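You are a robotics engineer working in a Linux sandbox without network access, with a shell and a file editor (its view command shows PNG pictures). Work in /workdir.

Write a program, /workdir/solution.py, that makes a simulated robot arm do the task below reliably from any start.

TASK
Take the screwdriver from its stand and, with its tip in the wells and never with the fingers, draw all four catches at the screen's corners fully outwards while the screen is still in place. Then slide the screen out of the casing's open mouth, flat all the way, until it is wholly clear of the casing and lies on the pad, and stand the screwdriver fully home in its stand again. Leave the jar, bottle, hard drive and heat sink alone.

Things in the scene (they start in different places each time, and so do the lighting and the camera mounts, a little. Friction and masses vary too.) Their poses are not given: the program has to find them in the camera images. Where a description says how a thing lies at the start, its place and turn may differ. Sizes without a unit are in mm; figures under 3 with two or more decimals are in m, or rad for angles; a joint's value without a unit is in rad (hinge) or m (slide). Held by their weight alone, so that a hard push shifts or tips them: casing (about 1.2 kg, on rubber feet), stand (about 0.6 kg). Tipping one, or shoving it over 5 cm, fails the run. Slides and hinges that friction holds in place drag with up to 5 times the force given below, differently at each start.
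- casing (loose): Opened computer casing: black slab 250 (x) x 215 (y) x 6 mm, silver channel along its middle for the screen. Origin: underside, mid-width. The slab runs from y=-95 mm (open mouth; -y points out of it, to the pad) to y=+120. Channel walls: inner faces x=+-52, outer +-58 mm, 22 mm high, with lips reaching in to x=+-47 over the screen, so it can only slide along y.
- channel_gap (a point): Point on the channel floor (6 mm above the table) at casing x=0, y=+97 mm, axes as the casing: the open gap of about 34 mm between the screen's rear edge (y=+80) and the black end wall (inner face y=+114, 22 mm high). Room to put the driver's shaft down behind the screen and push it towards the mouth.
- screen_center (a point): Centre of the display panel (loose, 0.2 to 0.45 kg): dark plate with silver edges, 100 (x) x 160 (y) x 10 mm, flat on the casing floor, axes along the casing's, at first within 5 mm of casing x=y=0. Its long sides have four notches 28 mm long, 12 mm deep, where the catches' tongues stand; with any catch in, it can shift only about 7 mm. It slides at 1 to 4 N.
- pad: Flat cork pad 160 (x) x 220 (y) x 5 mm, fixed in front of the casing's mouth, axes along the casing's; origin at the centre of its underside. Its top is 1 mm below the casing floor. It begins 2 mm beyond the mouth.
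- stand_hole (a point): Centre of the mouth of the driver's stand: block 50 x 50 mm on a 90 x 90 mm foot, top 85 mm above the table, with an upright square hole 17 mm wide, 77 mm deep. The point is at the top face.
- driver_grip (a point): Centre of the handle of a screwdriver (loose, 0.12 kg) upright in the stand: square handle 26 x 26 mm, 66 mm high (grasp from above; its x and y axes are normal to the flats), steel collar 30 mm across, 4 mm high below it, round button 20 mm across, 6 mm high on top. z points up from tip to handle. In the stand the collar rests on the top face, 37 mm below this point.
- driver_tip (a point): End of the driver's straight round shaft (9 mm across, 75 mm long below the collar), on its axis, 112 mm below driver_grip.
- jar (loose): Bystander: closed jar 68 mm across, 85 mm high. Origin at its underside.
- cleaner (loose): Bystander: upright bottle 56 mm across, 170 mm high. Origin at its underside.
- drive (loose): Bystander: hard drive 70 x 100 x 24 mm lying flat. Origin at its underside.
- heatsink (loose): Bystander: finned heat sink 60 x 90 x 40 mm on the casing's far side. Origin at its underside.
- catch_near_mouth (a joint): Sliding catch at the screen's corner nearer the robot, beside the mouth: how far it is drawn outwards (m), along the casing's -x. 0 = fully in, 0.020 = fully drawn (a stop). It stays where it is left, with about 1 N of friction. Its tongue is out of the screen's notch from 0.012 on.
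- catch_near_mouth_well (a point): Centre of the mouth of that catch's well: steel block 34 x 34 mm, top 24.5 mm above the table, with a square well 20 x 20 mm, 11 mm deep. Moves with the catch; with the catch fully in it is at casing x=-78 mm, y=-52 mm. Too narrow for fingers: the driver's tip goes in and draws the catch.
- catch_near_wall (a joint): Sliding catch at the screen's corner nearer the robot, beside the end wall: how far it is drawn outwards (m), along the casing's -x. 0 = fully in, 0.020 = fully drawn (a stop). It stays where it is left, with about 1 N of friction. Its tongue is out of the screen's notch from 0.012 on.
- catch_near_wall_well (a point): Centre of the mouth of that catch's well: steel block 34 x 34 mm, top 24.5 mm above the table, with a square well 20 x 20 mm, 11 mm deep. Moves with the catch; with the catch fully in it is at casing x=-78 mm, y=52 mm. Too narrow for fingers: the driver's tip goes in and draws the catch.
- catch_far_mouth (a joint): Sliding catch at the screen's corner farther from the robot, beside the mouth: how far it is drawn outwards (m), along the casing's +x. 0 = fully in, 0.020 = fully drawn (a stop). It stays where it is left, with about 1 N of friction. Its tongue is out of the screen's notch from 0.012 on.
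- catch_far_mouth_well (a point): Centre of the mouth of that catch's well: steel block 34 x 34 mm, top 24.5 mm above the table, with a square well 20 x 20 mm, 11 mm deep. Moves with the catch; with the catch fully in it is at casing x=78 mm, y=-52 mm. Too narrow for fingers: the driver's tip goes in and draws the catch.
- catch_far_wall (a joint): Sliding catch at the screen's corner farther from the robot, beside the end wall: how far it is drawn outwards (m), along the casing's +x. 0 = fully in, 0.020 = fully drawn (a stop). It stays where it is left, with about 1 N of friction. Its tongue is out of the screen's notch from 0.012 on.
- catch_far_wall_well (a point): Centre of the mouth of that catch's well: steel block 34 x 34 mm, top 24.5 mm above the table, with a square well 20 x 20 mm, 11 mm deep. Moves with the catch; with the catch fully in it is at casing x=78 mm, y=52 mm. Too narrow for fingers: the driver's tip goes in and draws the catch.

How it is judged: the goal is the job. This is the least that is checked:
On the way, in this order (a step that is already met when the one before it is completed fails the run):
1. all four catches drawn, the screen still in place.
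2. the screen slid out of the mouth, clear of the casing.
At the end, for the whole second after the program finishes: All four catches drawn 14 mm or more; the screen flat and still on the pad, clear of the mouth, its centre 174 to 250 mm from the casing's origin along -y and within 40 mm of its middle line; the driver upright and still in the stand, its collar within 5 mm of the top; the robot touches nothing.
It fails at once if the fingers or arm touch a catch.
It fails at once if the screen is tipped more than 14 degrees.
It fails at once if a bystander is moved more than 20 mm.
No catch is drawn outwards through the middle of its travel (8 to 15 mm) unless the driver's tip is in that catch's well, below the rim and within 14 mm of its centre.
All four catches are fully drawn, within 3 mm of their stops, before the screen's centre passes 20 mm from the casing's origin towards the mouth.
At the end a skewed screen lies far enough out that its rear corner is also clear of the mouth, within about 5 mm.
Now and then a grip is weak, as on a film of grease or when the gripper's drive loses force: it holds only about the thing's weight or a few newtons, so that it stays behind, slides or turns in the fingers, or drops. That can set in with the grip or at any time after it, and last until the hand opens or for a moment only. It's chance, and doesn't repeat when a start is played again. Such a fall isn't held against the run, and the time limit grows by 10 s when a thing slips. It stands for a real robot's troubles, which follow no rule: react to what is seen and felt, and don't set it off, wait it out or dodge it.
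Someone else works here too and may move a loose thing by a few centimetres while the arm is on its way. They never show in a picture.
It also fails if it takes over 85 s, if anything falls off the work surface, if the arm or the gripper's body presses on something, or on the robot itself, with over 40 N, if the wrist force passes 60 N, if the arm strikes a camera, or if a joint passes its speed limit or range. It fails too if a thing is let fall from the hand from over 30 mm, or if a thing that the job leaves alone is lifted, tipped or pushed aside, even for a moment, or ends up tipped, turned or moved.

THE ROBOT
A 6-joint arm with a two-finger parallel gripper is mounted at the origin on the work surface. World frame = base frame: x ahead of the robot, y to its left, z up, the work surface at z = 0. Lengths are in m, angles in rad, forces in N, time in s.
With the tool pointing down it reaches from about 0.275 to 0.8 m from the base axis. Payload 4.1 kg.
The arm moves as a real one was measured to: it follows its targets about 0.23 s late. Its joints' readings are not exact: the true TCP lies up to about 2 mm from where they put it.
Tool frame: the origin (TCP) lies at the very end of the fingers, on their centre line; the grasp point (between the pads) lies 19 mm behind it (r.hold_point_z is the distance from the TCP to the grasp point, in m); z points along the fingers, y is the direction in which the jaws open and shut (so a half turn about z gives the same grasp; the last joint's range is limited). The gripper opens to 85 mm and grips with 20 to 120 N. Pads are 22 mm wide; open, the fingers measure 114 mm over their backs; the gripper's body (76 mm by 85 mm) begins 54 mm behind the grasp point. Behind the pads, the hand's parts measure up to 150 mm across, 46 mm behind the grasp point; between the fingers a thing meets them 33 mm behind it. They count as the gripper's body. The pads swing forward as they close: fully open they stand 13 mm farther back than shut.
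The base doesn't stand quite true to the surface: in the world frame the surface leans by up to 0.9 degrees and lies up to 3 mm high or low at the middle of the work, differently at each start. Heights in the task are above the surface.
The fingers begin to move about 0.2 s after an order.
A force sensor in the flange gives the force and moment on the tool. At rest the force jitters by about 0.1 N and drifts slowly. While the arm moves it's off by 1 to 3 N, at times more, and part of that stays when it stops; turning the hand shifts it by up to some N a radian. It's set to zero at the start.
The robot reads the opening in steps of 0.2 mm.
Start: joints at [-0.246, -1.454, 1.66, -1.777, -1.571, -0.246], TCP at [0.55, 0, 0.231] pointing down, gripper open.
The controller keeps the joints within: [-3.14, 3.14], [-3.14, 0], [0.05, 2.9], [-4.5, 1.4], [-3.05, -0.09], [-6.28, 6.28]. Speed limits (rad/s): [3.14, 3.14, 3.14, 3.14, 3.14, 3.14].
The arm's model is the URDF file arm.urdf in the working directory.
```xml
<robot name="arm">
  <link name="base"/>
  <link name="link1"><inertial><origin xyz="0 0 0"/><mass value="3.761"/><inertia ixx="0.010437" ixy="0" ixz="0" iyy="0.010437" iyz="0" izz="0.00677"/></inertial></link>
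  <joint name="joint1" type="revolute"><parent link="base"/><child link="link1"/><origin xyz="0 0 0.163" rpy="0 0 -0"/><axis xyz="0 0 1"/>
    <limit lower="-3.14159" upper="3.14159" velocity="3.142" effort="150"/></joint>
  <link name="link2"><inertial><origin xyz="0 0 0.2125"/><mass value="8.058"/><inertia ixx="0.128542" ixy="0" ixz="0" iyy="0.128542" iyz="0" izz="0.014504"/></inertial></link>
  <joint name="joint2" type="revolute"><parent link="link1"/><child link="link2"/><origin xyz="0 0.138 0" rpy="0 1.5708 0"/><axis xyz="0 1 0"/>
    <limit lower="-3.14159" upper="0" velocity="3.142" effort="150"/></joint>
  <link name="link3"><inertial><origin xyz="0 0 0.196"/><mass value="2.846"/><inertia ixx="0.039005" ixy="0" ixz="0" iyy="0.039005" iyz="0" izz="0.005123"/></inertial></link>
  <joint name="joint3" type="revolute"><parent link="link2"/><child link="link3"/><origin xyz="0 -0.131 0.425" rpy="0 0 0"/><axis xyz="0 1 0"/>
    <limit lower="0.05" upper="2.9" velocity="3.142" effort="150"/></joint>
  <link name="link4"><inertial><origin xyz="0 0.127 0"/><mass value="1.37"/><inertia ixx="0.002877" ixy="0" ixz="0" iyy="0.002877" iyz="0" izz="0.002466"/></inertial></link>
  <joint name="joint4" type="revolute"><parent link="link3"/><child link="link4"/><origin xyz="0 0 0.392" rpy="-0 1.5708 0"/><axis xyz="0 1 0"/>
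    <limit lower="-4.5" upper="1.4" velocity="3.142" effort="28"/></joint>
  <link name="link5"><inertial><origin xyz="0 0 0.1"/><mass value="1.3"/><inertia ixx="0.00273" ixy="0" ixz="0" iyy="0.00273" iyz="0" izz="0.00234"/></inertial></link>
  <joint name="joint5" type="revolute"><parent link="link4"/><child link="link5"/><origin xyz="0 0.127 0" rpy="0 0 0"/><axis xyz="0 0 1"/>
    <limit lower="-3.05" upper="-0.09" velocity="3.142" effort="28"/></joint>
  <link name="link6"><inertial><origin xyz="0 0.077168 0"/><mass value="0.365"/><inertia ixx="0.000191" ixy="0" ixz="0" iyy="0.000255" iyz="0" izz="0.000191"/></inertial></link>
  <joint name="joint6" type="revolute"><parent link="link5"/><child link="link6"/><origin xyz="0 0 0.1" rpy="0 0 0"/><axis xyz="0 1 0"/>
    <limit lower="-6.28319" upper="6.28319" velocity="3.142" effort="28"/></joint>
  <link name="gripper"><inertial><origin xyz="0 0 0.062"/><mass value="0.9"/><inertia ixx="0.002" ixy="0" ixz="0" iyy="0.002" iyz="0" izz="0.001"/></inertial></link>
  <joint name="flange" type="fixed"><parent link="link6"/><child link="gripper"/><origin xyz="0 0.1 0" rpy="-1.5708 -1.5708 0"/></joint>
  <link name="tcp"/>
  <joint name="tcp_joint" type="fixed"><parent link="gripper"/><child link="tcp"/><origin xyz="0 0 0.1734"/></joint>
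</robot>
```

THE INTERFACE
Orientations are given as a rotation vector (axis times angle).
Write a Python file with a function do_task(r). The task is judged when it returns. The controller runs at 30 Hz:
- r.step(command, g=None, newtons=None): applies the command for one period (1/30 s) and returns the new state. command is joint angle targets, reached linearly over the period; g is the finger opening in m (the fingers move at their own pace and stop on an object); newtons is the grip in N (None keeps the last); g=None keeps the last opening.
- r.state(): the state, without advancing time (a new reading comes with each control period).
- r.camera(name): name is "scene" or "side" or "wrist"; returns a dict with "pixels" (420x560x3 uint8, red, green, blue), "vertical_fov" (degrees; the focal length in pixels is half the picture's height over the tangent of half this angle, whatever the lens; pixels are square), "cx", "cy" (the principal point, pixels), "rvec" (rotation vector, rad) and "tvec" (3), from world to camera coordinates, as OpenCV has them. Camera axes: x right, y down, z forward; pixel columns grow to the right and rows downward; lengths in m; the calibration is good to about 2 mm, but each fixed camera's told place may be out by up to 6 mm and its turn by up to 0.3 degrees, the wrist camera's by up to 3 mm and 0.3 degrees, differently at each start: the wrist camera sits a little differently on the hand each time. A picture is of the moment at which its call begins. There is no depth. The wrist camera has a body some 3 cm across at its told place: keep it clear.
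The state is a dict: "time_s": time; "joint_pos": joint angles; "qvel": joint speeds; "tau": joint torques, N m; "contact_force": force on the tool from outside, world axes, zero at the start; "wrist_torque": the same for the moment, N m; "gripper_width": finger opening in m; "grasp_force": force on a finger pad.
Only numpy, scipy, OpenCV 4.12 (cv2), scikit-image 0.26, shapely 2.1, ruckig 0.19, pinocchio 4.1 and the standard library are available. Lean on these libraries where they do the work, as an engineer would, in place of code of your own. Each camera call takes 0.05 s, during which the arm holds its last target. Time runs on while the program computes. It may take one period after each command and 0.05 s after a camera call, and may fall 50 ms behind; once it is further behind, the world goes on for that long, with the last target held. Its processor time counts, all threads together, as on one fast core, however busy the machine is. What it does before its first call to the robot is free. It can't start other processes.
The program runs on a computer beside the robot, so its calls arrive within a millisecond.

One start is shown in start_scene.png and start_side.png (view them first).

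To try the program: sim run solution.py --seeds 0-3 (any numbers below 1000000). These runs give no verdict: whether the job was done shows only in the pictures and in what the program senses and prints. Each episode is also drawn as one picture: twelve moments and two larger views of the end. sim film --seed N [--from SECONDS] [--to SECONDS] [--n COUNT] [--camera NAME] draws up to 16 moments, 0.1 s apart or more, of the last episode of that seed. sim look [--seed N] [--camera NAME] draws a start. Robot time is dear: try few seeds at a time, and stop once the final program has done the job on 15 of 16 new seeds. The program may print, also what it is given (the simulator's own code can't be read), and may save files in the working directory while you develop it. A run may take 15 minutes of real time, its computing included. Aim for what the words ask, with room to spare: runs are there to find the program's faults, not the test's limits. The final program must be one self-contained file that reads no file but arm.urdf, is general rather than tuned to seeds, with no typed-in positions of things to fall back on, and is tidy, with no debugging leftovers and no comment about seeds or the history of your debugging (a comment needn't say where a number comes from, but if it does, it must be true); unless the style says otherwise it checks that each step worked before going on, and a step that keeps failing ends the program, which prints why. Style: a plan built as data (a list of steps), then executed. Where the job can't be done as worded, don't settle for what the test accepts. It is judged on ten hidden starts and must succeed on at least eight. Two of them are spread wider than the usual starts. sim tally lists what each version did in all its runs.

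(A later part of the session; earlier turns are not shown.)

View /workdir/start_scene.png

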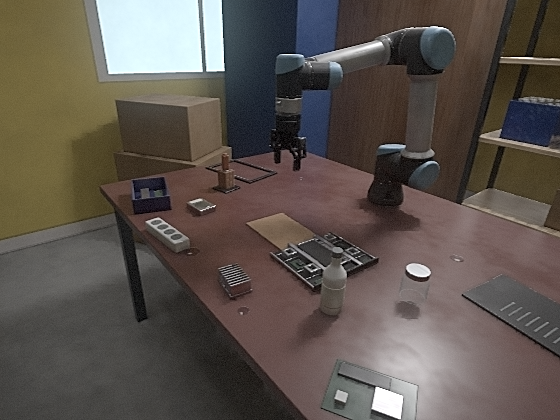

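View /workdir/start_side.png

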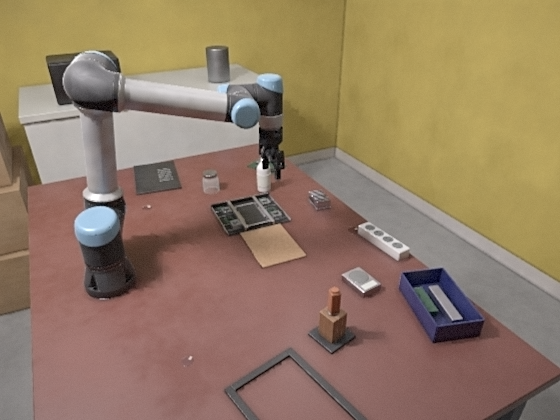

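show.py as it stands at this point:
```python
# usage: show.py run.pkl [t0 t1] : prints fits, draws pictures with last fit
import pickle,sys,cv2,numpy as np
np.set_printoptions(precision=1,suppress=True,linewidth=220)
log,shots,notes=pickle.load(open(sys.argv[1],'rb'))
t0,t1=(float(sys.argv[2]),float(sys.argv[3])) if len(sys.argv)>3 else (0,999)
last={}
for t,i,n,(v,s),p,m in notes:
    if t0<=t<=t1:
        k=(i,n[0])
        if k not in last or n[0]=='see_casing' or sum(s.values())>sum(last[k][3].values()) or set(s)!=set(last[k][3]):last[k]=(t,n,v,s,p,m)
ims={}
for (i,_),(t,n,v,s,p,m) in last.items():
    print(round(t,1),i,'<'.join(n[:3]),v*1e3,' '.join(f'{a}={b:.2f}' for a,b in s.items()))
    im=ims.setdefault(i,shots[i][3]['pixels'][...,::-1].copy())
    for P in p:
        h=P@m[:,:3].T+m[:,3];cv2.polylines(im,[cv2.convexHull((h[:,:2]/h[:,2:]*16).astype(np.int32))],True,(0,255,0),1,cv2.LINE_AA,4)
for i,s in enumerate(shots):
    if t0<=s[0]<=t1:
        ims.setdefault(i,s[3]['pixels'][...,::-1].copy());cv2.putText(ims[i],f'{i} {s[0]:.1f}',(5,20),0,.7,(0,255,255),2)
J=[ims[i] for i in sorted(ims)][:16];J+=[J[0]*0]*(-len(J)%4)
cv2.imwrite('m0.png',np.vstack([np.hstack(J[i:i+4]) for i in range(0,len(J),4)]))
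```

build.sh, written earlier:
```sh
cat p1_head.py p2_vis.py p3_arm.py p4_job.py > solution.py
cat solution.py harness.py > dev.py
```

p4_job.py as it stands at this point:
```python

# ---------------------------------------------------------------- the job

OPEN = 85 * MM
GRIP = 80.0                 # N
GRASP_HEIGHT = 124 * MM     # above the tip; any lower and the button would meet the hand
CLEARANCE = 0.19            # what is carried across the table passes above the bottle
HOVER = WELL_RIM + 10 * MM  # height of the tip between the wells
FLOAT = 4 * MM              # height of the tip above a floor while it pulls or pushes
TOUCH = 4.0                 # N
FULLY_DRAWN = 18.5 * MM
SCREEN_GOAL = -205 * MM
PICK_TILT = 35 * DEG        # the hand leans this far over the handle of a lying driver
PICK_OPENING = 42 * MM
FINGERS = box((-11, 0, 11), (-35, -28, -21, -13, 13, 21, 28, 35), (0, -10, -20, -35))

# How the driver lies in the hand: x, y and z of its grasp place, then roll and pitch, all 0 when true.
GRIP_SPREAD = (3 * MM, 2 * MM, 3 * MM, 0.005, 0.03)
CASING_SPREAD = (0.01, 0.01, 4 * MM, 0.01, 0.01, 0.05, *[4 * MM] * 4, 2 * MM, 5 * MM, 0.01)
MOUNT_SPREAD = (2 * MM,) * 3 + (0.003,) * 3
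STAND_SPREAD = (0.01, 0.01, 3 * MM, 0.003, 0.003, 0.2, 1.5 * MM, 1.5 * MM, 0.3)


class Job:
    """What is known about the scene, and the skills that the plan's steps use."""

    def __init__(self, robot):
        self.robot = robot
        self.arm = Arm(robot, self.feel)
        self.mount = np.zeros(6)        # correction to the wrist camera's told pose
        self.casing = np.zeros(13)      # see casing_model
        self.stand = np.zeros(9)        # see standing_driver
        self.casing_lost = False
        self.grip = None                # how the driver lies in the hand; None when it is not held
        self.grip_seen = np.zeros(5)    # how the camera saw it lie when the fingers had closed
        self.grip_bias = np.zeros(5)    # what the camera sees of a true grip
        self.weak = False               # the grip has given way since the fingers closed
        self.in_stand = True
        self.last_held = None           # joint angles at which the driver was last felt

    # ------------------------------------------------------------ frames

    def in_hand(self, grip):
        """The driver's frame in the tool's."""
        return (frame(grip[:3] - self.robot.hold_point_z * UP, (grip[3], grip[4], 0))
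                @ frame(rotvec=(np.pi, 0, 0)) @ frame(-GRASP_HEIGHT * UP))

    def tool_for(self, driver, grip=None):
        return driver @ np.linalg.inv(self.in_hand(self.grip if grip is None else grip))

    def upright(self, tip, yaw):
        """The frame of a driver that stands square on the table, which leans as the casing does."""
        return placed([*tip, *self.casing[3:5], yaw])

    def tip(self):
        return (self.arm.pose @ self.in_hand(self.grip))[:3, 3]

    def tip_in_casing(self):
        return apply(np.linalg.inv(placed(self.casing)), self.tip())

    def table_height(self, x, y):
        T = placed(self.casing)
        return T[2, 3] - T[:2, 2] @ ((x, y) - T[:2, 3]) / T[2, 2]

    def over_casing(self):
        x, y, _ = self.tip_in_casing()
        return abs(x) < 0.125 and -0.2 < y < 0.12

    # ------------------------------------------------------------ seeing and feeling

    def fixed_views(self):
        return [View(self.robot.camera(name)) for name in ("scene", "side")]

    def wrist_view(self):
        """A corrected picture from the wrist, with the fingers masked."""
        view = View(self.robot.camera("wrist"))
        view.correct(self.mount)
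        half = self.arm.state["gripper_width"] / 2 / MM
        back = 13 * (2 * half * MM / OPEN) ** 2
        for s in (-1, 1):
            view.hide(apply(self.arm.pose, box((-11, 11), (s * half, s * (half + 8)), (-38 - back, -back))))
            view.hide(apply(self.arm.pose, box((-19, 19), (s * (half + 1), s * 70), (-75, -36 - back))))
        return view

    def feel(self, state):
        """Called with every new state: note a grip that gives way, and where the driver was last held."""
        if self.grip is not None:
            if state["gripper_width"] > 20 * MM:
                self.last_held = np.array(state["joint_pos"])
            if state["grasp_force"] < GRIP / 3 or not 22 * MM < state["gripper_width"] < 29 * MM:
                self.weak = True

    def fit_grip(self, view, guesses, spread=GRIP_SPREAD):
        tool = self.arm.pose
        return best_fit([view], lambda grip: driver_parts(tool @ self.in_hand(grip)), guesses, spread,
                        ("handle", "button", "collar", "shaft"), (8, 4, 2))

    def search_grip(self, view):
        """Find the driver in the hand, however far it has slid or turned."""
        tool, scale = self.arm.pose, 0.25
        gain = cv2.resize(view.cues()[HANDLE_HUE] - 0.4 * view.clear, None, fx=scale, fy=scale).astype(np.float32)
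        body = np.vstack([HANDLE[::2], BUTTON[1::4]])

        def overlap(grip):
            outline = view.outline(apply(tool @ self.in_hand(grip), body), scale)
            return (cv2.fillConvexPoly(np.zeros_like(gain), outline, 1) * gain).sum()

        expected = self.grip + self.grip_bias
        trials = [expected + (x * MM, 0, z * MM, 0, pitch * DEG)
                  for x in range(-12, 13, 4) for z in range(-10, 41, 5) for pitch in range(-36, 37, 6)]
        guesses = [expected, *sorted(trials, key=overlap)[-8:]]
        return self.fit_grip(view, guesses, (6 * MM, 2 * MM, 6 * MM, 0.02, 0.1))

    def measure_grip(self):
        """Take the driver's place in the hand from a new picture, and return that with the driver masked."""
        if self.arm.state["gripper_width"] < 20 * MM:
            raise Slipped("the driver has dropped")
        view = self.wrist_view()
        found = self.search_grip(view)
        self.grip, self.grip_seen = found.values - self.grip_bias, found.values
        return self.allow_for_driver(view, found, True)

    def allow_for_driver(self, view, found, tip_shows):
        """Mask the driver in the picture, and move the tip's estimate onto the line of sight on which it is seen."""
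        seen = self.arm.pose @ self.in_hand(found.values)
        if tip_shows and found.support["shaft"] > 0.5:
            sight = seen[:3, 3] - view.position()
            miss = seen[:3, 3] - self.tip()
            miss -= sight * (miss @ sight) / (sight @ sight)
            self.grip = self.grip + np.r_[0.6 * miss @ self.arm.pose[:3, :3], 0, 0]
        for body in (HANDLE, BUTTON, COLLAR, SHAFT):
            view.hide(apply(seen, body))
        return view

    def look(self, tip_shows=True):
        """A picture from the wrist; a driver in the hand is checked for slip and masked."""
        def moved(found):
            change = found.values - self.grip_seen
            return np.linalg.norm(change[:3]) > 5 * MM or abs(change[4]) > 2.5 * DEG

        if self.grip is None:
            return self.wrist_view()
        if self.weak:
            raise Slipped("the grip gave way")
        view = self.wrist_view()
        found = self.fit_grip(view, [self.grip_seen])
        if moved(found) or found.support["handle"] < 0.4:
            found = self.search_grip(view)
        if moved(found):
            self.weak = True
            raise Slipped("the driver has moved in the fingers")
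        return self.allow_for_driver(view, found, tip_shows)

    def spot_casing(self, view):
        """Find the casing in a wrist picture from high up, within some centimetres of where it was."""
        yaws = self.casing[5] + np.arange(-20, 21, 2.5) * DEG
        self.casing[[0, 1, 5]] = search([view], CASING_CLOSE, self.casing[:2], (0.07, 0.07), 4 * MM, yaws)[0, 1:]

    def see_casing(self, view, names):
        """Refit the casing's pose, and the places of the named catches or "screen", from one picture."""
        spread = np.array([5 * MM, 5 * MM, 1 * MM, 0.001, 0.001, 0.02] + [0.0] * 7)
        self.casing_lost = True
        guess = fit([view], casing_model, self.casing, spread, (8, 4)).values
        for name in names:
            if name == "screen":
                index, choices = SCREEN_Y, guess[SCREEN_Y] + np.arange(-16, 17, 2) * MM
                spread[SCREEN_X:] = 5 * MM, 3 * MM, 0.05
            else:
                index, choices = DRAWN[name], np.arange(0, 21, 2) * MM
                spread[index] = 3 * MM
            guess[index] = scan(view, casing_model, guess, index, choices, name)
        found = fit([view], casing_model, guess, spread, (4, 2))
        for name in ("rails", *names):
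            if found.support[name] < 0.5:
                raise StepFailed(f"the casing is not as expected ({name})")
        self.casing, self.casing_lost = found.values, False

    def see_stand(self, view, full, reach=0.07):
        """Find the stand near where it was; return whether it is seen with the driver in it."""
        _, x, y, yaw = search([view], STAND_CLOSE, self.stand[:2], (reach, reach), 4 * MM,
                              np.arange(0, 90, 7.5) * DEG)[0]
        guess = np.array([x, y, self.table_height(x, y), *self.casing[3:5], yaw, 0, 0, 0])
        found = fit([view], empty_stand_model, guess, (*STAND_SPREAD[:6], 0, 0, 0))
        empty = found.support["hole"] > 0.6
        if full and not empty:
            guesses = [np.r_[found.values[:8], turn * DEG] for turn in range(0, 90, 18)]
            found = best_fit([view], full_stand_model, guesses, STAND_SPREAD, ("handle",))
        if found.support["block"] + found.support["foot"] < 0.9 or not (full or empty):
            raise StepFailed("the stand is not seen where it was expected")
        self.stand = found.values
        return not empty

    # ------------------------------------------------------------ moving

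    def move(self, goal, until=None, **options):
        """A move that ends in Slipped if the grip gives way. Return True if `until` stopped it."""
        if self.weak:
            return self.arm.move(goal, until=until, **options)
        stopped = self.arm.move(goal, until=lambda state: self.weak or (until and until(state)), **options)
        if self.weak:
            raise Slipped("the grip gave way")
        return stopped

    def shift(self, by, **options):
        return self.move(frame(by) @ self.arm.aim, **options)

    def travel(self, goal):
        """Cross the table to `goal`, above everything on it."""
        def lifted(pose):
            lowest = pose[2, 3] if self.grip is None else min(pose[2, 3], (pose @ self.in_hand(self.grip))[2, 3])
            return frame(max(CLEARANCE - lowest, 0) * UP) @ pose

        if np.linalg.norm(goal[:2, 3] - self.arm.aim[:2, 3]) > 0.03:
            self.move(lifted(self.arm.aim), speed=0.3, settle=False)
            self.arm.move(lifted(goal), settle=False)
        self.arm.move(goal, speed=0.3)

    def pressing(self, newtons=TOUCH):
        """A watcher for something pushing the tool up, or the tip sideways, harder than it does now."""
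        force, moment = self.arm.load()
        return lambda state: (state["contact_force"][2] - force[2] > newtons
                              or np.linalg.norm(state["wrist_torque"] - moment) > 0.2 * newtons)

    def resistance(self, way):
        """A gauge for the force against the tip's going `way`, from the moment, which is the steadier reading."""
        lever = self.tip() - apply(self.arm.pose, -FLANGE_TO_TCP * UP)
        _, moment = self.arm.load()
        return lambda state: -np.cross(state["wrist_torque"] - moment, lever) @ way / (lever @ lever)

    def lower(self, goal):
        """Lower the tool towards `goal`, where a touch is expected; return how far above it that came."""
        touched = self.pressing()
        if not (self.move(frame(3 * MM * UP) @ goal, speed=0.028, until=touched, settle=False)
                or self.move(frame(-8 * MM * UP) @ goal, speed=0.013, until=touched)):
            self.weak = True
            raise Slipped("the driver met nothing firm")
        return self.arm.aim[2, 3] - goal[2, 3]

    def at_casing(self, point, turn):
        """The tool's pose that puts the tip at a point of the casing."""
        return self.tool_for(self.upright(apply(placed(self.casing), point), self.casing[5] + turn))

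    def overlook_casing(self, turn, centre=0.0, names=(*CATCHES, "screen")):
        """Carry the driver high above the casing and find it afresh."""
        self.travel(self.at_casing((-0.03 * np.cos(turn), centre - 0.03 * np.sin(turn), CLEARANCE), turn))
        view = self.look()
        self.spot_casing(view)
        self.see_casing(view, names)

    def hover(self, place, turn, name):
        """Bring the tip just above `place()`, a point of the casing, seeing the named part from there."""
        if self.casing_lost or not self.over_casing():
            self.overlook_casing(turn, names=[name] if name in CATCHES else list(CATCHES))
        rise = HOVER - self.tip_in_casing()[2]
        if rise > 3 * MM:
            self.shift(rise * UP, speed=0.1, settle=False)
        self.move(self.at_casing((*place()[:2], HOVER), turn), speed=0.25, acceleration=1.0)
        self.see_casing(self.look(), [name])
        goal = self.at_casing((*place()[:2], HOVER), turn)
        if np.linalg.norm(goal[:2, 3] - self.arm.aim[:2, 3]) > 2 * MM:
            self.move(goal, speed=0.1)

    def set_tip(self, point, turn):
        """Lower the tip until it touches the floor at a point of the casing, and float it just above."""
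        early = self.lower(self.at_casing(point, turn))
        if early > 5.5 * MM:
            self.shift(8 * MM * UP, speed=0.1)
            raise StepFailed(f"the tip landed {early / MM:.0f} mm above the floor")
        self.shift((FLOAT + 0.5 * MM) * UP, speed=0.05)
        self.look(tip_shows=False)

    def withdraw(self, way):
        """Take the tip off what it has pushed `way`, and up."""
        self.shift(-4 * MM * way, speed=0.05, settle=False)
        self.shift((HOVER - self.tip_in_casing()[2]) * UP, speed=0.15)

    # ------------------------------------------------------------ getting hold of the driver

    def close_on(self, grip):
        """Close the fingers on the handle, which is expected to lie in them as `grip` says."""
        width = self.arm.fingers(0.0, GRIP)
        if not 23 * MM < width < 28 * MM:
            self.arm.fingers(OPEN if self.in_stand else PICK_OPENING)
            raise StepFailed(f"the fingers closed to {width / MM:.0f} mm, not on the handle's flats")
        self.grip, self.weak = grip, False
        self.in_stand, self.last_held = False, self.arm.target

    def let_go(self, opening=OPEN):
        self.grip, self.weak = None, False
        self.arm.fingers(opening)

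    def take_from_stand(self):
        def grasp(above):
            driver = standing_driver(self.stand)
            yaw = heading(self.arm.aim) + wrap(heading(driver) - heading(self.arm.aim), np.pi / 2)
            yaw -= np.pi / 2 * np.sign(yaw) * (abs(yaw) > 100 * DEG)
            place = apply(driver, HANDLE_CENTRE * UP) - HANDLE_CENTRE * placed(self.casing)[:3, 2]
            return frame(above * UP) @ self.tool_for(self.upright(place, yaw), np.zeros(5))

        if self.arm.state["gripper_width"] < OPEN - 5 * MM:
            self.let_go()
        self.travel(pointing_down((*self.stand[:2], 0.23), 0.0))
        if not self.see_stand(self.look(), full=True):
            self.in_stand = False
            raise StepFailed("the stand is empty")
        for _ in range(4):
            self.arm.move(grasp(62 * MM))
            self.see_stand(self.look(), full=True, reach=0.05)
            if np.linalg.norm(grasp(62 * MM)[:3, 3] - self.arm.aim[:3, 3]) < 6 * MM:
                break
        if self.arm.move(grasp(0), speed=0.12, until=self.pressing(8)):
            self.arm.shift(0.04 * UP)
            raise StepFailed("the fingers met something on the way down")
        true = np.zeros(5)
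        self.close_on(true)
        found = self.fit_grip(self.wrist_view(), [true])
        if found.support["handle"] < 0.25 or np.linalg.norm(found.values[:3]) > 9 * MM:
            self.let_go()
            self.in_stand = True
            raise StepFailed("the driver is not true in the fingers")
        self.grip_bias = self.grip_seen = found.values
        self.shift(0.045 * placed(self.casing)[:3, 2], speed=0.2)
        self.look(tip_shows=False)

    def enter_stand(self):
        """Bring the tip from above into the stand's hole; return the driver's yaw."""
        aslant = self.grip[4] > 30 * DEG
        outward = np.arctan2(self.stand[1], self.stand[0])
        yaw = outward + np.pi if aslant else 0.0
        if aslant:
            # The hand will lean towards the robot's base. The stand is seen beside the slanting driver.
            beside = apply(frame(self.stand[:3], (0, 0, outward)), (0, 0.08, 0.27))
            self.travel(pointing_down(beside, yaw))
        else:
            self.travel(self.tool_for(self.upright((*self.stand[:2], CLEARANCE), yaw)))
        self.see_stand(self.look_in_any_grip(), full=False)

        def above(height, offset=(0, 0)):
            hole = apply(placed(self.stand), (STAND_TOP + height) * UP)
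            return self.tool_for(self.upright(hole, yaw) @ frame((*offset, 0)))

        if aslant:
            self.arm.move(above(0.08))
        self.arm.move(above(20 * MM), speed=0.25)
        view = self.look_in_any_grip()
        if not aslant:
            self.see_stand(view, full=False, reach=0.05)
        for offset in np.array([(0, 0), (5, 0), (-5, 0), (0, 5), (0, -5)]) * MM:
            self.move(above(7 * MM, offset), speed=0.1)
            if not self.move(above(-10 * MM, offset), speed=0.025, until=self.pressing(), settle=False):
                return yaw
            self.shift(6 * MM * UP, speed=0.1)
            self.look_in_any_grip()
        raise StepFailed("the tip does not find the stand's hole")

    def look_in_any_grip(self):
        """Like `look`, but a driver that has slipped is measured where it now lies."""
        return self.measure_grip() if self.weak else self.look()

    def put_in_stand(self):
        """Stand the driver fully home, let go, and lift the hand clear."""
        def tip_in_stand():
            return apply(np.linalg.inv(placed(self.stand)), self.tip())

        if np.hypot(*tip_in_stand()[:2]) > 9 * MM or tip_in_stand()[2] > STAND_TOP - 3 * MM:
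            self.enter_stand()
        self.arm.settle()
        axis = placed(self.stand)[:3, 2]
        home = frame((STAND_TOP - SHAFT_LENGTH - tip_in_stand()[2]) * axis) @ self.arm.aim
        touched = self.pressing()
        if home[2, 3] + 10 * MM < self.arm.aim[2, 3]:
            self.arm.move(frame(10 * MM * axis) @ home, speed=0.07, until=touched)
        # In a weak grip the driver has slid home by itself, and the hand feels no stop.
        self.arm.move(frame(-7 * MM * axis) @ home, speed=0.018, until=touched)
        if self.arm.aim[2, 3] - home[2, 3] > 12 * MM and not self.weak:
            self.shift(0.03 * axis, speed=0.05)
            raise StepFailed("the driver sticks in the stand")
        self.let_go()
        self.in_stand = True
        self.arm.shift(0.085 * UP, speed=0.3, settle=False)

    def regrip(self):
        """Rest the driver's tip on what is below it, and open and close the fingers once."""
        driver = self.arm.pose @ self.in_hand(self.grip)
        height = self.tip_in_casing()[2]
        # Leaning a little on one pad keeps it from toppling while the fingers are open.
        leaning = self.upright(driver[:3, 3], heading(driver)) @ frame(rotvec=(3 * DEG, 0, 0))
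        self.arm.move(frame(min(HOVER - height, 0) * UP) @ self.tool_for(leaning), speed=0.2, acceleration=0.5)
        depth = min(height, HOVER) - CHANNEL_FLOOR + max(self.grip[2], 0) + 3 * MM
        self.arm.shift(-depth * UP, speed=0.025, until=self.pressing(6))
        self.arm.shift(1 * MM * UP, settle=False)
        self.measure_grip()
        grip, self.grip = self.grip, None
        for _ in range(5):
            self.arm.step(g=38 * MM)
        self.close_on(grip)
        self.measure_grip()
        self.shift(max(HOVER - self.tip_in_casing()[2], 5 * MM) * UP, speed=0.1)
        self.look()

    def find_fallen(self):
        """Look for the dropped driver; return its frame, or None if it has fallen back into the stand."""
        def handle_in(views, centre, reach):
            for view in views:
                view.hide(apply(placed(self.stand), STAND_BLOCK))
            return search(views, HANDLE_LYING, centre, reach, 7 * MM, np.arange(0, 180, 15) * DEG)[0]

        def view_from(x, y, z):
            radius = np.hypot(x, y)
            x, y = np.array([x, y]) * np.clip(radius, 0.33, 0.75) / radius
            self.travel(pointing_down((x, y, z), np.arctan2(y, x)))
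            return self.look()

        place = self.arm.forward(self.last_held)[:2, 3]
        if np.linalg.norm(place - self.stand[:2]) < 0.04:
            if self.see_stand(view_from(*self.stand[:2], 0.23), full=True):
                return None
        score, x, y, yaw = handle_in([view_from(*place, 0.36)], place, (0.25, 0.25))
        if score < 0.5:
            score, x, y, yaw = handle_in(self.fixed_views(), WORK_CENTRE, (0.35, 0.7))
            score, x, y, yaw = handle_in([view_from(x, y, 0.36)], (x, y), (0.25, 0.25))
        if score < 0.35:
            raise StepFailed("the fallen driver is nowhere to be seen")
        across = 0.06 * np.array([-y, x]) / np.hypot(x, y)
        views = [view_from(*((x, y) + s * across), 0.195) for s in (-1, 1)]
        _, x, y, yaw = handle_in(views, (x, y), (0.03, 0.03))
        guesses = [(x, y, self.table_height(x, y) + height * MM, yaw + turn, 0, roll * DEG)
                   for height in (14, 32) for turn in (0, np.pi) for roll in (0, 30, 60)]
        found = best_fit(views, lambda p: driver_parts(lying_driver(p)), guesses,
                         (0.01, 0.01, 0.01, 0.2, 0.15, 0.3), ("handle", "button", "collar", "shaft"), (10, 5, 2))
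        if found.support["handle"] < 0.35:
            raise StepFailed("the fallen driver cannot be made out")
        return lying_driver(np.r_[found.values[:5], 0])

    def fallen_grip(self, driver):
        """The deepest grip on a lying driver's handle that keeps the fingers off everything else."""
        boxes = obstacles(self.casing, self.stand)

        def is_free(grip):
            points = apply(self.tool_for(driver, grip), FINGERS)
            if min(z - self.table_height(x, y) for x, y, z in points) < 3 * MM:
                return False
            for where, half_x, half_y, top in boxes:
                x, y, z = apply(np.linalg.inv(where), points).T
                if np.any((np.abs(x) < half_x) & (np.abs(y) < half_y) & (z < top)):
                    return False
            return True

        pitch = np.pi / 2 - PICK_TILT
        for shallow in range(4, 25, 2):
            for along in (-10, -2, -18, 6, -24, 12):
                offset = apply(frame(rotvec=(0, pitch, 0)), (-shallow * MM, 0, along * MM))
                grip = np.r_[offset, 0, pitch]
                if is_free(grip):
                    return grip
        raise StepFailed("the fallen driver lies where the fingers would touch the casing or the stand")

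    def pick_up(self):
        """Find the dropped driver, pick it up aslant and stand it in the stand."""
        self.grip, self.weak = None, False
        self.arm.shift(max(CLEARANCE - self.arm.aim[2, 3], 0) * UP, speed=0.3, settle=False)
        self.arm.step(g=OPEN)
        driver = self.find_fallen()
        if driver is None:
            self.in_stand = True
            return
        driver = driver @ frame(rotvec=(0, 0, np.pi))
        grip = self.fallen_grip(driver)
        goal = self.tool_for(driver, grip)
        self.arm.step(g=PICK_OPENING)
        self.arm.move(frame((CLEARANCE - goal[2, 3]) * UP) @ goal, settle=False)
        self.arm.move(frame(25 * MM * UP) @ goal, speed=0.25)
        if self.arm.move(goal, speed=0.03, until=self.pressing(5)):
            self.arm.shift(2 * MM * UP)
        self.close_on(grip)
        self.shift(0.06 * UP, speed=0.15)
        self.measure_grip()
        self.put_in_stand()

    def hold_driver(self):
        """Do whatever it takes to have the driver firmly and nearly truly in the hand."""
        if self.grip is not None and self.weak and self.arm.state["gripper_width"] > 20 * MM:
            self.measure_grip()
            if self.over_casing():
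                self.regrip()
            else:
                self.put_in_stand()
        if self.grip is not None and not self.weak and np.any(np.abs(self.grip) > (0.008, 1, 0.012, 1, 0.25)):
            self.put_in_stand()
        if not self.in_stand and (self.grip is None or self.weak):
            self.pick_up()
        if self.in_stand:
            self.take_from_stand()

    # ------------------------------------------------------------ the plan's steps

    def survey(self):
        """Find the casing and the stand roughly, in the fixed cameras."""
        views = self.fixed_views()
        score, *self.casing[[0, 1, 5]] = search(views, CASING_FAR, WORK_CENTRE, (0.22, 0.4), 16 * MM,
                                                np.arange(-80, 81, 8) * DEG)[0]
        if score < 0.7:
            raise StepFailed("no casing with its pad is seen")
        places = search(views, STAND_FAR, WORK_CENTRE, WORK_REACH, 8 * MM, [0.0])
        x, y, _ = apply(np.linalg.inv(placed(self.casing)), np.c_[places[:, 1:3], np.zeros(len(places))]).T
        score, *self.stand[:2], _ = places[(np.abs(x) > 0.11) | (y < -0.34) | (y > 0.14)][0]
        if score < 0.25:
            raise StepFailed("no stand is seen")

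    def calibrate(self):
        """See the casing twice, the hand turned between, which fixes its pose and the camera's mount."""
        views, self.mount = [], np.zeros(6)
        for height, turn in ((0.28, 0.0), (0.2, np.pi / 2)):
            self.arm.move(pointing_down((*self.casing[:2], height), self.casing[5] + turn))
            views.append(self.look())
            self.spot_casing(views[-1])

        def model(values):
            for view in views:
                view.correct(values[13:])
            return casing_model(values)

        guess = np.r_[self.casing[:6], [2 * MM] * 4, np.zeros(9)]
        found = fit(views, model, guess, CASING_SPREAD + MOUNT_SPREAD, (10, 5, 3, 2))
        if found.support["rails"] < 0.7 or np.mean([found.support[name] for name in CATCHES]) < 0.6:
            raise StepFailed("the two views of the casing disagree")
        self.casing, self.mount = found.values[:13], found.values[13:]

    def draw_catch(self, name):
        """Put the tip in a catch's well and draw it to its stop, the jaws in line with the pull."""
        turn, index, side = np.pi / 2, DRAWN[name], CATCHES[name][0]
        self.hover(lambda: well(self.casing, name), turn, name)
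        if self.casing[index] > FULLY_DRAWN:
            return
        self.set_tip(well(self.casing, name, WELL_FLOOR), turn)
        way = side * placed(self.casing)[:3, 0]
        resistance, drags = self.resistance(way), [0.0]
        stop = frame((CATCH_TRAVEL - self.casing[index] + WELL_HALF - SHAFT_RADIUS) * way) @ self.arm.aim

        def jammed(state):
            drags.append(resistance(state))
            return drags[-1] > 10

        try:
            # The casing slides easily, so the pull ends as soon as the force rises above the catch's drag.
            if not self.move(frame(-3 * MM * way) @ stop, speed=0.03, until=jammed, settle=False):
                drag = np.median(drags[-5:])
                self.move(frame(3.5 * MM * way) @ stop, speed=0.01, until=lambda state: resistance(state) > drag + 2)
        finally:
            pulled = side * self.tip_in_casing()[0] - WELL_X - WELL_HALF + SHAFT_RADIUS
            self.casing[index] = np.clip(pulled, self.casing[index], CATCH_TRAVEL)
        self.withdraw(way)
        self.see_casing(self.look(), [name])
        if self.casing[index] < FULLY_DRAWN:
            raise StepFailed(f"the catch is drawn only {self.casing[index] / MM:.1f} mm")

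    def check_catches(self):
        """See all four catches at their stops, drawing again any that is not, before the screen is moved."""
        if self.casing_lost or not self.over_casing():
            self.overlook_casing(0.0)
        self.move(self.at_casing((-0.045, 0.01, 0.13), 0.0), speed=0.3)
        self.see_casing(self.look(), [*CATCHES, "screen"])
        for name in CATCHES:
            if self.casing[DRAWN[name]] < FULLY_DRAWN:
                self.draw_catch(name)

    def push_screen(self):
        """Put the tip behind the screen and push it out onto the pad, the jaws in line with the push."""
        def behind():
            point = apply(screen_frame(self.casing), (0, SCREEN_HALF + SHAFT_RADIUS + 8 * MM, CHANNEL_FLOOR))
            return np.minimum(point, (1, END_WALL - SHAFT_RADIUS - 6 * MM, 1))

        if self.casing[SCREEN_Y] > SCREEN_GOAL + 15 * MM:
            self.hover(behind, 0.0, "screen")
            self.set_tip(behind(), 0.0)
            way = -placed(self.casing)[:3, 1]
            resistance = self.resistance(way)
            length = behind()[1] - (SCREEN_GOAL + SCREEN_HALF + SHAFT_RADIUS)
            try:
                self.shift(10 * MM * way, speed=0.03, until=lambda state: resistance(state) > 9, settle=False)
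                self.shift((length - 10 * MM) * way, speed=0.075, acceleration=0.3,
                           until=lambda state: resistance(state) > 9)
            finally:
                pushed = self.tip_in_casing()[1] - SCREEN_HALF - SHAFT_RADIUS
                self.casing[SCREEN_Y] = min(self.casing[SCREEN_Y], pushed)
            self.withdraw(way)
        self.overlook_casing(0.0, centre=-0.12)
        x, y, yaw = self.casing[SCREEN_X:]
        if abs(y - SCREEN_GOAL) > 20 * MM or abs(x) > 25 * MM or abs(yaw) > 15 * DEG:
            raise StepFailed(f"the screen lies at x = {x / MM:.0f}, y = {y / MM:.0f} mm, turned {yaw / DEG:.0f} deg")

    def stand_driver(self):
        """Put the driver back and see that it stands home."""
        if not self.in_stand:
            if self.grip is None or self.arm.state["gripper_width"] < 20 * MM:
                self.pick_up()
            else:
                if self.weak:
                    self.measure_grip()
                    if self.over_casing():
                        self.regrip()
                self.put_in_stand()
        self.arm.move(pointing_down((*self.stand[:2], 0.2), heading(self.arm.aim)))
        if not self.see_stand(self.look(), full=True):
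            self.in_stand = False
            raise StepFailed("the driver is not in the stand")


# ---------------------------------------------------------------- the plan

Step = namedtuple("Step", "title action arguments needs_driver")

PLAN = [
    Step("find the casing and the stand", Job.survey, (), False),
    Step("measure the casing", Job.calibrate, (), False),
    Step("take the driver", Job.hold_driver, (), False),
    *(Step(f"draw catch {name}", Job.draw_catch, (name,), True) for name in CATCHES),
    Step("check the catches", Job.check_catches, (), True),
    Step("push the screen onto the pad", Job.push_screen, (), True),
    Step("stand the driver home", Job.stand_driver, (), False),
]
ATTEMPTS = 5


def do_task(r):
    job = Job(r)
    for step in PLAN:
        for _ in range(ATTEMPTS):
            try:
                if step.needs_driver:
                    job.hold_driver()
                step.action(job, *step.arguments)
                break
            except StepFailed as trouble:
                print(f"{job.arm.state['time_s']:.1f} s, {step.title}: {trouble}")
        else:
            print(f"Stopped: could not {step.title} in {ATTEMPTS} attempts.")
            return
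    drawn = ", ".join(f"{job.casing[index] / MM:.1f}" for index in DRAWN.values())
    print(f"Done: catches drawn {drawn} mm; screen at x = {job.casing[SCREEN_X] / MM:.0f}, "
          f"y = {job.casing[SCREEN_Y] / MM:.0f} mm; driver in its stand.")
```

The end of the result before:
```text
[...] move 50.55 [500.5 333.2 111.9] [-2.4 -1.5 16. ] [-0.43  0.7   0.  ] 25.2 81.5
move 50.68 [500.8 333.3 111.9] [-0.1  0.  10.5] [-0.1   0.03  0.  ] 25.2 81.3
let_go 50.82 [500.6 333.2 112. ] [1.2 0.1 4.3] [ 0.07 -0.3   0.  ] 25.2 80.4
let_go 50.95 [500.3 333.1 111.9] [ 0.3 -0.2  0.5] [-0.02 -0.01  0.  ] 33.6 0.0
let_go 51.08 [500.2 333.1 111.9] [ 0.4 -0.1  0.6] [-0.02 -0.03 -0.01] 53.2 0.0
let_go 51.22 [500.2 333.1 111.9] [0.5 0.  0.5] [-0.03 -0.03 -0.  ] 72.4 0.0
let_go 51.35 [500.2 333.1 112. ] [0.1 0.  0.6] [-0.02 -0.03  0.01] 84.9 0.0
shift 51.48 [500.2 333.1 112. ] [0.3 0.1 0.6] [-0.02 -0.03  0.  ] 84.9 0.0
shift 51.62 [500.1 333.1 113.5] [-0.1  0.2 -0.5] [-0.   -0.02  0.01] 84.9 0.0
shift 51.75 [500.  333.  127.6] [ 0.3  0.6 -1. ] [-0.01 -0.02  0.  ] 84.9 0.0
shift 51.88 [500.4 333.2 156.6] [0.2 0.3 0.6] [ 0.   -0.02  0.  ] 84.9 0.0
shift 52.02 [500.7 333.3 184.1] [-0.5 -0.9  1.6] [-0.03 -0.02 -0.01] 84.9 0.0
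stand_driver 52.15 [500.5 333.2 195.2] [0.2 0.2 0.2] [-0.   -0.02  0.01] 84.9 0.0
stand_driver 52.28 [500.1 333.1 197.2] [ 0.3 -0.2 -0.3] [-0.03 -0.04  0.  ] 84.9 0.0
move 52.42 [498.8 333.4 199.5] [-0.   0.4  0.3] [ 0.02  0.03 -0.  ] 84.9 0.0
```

```bash
cd /workdir; for r in 8 9 10; do python show.py data/run$r.pkl | grep -E "see_casing|calib" | cut -c1-130; echo; done; python show.py data/run9.pkl 33 47.5 > /dev/null
```

View /workdir/m0.png

```text
2.6 3 calibrate<do_task<do_task [537.   86.2  -0.8   7.3   8.8 207.8   0.3   1.7   1.4   2.    0.3  -1.1  -1.1  -1.    0.8   0.5  
10.5 8 see_casing<overlook_casing<hover [537.4  86.5  -0.5   7.4   8.8 207.8   0.4   1.7   1.4   2.    0.3  -1.1  -1.1] rails=0.91
11.9 9 see_casing<hover<draw_catch [536.5  86.4  -1.2   7.4   9.1 206.4  20.    1.7   1.4   2.    0.3  -1.1  -1.1] rails=0.92 near
16.6 11 see_casing<draw_catch<do_task [536.5  86.5  -1.6   7.1   9.3 205.9  20.    1.7   1.4   2.    0.3  -1.1  -1.1] rails=0.92 n
17.6 12 see_casing<hover<draw_catch [536.5  86.2  -0.6   7.6   7.9 207.7  20.   20.    1.4   2.    0.3  -1.1  -1.1] rails=0.92 nea
22.1 14 see_casing<draw_catch<do_task [536.   86.5  -0.7   8.4   6.8 208.7  20.   20.3   1.4   2.    0.3  -1.1  -1.1] rails=0.91 n
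23.4 15 see_casing<hover<draw_catch [536.5  84.8  -1.4   8.6   6.  208.2  20.   20.3  20.    2.    0.3  -1.1  -1.1] rails=0.75 nea
27.9 17 see_casing<draw_catch<do_task [536.4  84.6  -1.5   9.1   6.2 206.6  20.   20.3  19.8   2.    0.3  -1.1  -1.1] rails=0.70 n
29.0 18 see_casing<hover<draw_catch [536.8  84.9  -2.1   8.8   6.1 208.7  20.   20.3  19.8  20.    0.3  -1.1  -1.1] rails=0.75 nea
33.4 20 see_casing<draw_catch<do_task [536.8  84.7  -2.1   8.7   5.8 208.5  20.   20.3  19.8  19.9   0.3  -1.1  -1.1] rails=0.72 n
35.0 21 see_casing<check_catches<do_task [536.5  86.1  -1.6   8.7   5.5 207.6  19.7  19.7  19.9  19.9   0.4  -0.8  -2.5] rails=0.8
36.1 22 see_casing<hover<push_screen [ 536.6   86.    -1.7    7.8    5.8  207.    19.7   19.7   19.9   19.9    0.4 -204.2    1.6] 
44.8 24 see_casing<overlook_casing<push_screen [ 536.2   86.1   -1.2    7.5    5.   207.7   19.8   20.    19.9   20.    -4.  -204.

2.6 3 calibrate<do_task<do_task [562.3 139.5  -0.9   8.   13.1 323.4   2.9   3.8   4.4  -0.1  -0.3  -0.9  -0.4  -2.2   1.2   0.6  
10.8 8 see_casing<overlook_casing<hover [562.3 139.6  -0.7   8.   13.1 323.7   2.9   3.8   4.4  -0.1  -0.3  -0.9  -0.4] rails=0.99
12.2 9 see_casing<hover<draw_catch [562.4 140.1  -1.7   7.6  13.1 323.5  20.    3.8   4.4  -0.1  -0.3  -0.9  -0.4] rails=0.96 near
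16.6 11 see_casing<draw_catch<do_task [562.3 140.3  -1.8   7.3  13.1 324.1  19.9   3.8   4.4  -0.1  -0.3  -0.9  -0.4] rails=0.96 n
17.6 12 see_casing<hover<draw_catch [561.6 139.7  -0.9   6.5  12.9 324.   19.9  20.    4.4  -0.1  -0.3  -0.9  -0.4] rails=1.00 nea
22.0 14 see_casing<draw_catch<do_task [561.  139.9  -1.    6.   12.7 324.6  19.9  19.8   4.4  -0.1  -0.3  -0.9  -0.4] rails=1.00 n
23.4 15 see_casing<hover<draw_catch [561.9 137.8  -0.9   6.5  14.  323.   19.9  19.8  20.   -0.1  -0.3  -0.9  -0.4] rails=0.95 nea
28.1 17 see_casing<draw_catch<do_task [561.9 137.5  -1.    7.   15.4 322.2  19.9  19.8  20.   -0.1  -0.3  -0.9  -0.4] rails=0.95 n
29.1 18 see_casing<hover<draw_catch [562.8 138.2  -1.5   7.   15.  322.9  19.9  19.8  20.   20.   -0.3  -0.9  -0.4] rails=0.88 nea
33.6 20 see_casing<draw_catch<do_task [562.9 137.8  -1.4   6.8  14.9 323.1  19.9  19.8  20.   19.9  -0.3  -0.9  -0.4] rails=0.87 n
35.2 21 see_casing<check_catches<do_task [562.  139.6  -1.3   6.9  14.7 324.1  19.7  19.9  20.   19.8  -0.3  -0.9  -0.2] rails=0.9
36.3 22 see_casing<hover<push_screen [ 558.7  138.9   -1.9    7.9   14.6  322.8   19.7   19.9   20.    19.8   -0.2 -204.4    1. ] 
44.4 24 see_casing<overlook_casing<push_screen [ 561.   139.1   -1.     7.9   14.2  323.3   19.4   19.8   20.    19.8   -5.2 -203.

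2.5 3 calibrate<do_task<do_task [ 535.    11.1   -1.9   16.7   -0.8 -311.5    1.5    0.9    0.8    1.1    0.2   -3.     0.6   -2.7
16.5 12 see_casing<overlook_casing<hover [ 535.    11.3   -1.4   16.6   -0.9 -312.     1.5    0.9    0.8    1.1    0.2   -3.     0
17.9 13 see_casing<hover<draw_catch [ 535.3   11.4   -2.5   16.1   -0.9 -310.6   20.     0.9    0.8    1.1    0.2   -3.     0.6] r
22.4 15 see_casing<draw_catch<do_task [ 534.7   11.7   -2.7   15.6   -0.8 -310.4   19.9    0.9    0.8    1.1    0.2   -3.     0.6]
23.4 16 see_casing<hover<draw_catch [ 534.3   12.    -2.2   15.7   -1.9 -309.9   19.9   20.     0.8    1.1    0.2   -3.     0.6] r
28.4 18 see_casing<draw_catch<do_task [ 532.1   13.1   -2.4   15.8   -2.6 -307.7   19.9   19.9    0.8    1.1    0.2   -3.     0.6]
29.7 19 see_casing<hover<draw_catch [ 531.9   11.1   -2.1   16.6   -3.  -308.4   19.9   19.9   20.     1.1    0.2   -3.     0.6] r
34.9 21 see_casing<draw_catch<do_task [ 533.9   10.2   -2.    17.3   -2.7 -309.6   19.9   19.9   20.1    1.1    0.2   -3.     0.6]
36.0 22 see_casing<hover<draw_catch [ 534.7   10.3   -2.7   16.9   -3.  -308.7   19.9   19.9   20.1   20.     0.2   -3.     0.6] r
40.4 24 see_casing<draw_catch<do_task [ 535.3    9.9   -2.2   16.4   -3.1 -309.4   19.9   19.9   20.1   19.7    0.2   -3.     0.6]
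41.9 25 see_casing<check_catches<do_task [ 535.1   11.4   -2.3   16.6   -3.3 -309.5   19.7   19.7   19.7   19.9    0.2   -3.    -0
43.1 26 see_casing<hover<push_screen [ 535.8   10.3   -2.2   17.1   -2.5 -309.2   19.7   19.7   19.7   19.9    0.5 -204.5   -1.8] 
51.7 28 see_casing<overlook_casing<push_screen [ 534.3   11.9   -2.3   18.    -2.8 -312.4   19.8   19.6   20.2   19.9   -5.1 -203.
```

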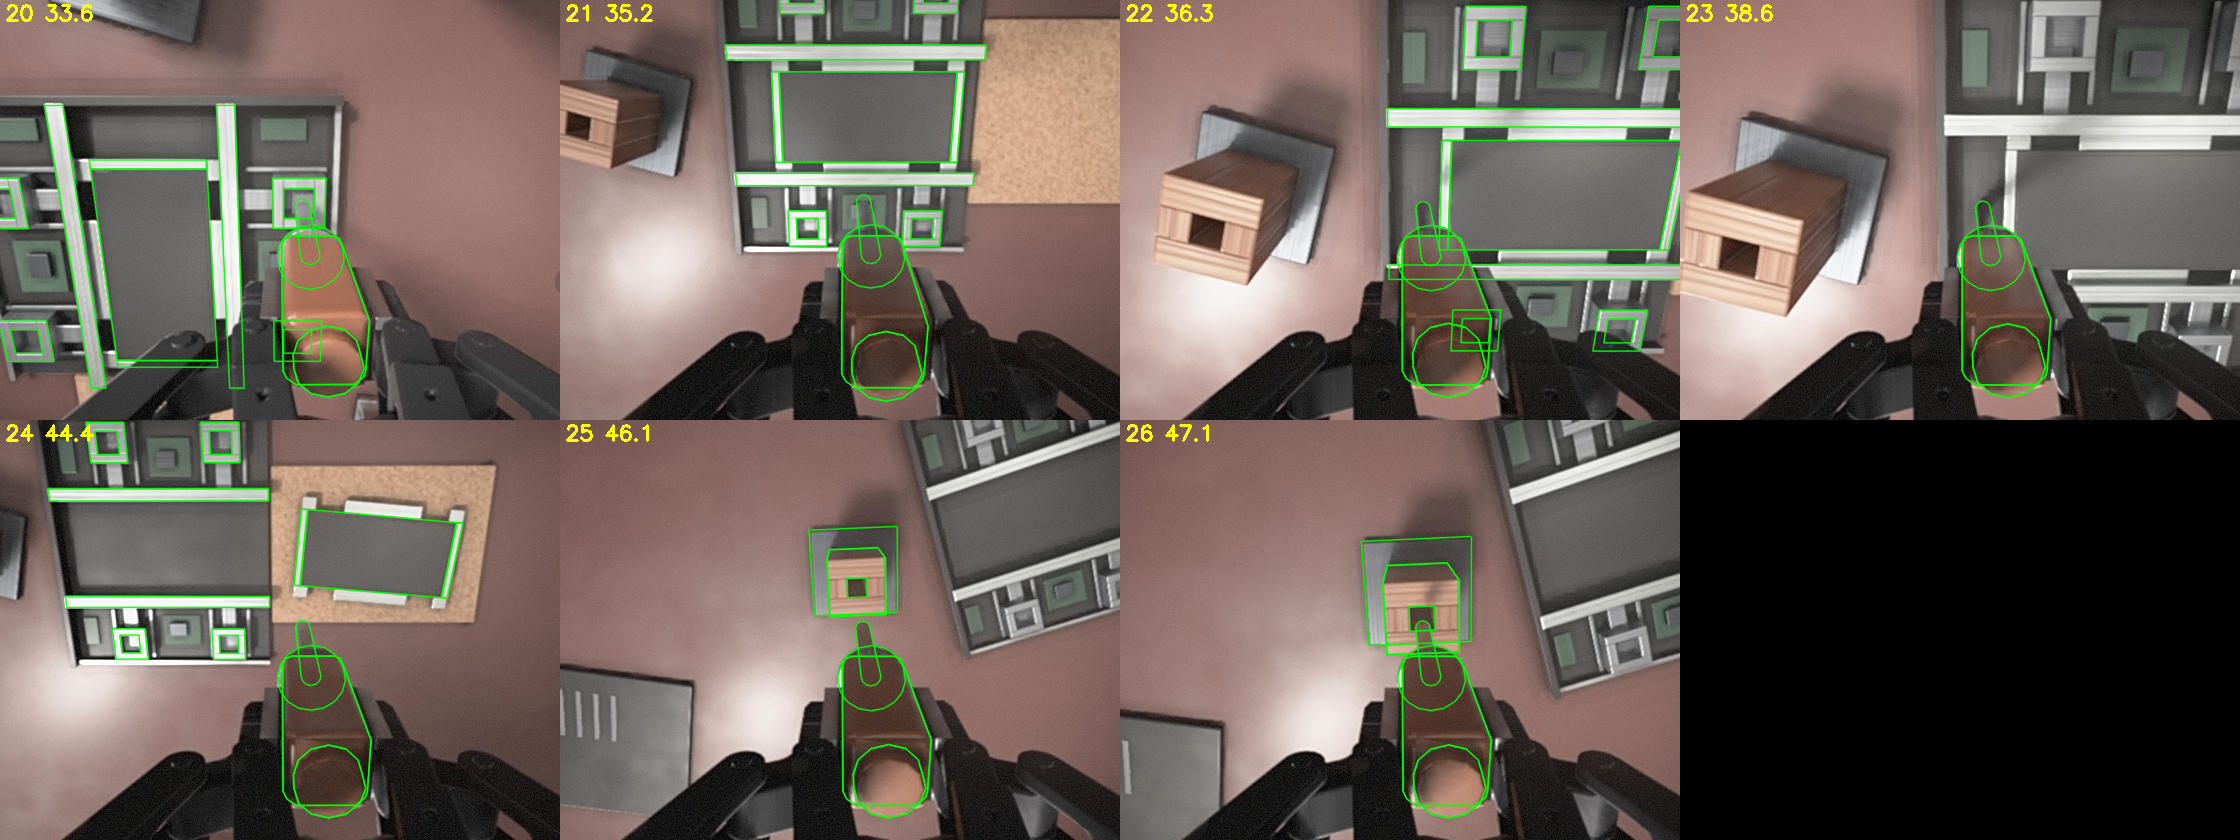

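```bash
cd /workdir; sed -i 's/self.at_casing((-0.045, 0.01, 0.13), 0.0)/self.at_casing((-0.025, 0.01, 0.14), 0.0)/; s|state\["grasp_force"\] < GRIP / 3|state["grasp_force"] < 0.7 * GRIP|' p4_job.py
cat > inject_base.py <<'E'
# EVENTS: list of (function name in stack, n-th step inside it counted from start, width, steps or None=until opened)
_step=Rec.step
S=dict(count={},active=None,left=0,i=0)
def step(s,q,**k):
    fr=sys._getframe(1);names=set()
    while fr:names.add(fr.f_code.co_name);fr=fr.f_back
    if S['active'] is None and S['i']<len(EVENTS):
        e=EVENTS[S['i']]
        if all(n in names for n in e[0].split()):
            S['count'][S['i']]=S['count'].get(S['i'],0)+1
            if S['count'][S['i']]>=e[1]:S['active']=e;S['left']=e[3] or 1e9;S['i']+=1;print(f'\n[inject {e} at {s.t:.1f}]')
    e=S['active']
    if e:
        if (k.get('g') or 0)>.03:S['active']=None
        elif S['left']<=0:k=dict(k,g=0.,newtons=GRIP);S['active']=None
        else:k=dict(k,g=e[2],newtons=20)
        S['left']-=1
    x=s.r.step(q,**k);s.log.append((sys._getframe(3).f_code.co_name,x,q));s.t=x['time_s'];return x
Rec.step=step
E
(echo "EVENTS=[('draw_catch',175,.0259,None),('hover',70,.0262,None),('push_screen',140,.0259,None)]"; cat inject_base.py) > inject.py; sh build.sh; sim run dev.py --seeds 3
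(echo "EVENTS=[('overlook_casing travel',36,.032,8)]"; cat inject_base.py) > inject.py; sim run dev.py --seeds 4
```

```text
seed 3: ran (44.21 s, 2.24 s of it while the program computed)
  peaks (forces smoothed over 0.04 s; joint_speed as a share of its limit): {'wrist_N': 30.83, 'joint_speed': 0.63}
  printed:
      touch -2.2
    [inject ('draw_catch', 175, 0.0259, None) at 14.6]
    14.9 s, draw catch near_wall: the grip gave way
    17.5 s, draw catch near_wall: the grip gave way
    20.2 s, draw catch near_wall: the grip gave way
    23.0 s, draw catch near_wall: the driver has moved in the fingers
    
    [inject ('hover', 70, 0.0262, None) at 42.6]
    42.9 s, draw catch near_wall: the grip gave way
    Stopped: could not draw catch near_wall in 5 attempts.
    data/run11.pkl
seed 3 drawn, picture: /workdir/pics/film_12_3.png
1 run
seed 4: ran (49.93 s, 1.27 s of it while the program computed)
  peaks (forces smoothed over 0.04 s; joint_speed as a share of its limit): {'wrist_N': 5.11, 'joint_speed': 0.69}
  printed:
    
    [inject ('overlook_casing travel', 36, 0.032, 8) at 9.2]
    10.3 s, draw catch near_wall: the grip gave way
    18.9 s, draw catch near_wall: the fingers closed to 30 mm, not on the handle's flats
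    28.9 s, draw catch near_wall: the fingers closed to 30 mm, not on the handle's flats
    38.7 s, draw catch near_wall: the fingers closed to 29 mm, not on the handle's flats
    48.6 s, draw catch near_wall: the fingers closed to 29 mm, not on the handle's flats
    Stopped: could not draw catch near_wall in 5 attempts.
    data/run12.pkl
seed 4 drawn, picture: /workdir/pics/film_13_4.png
1 run
```

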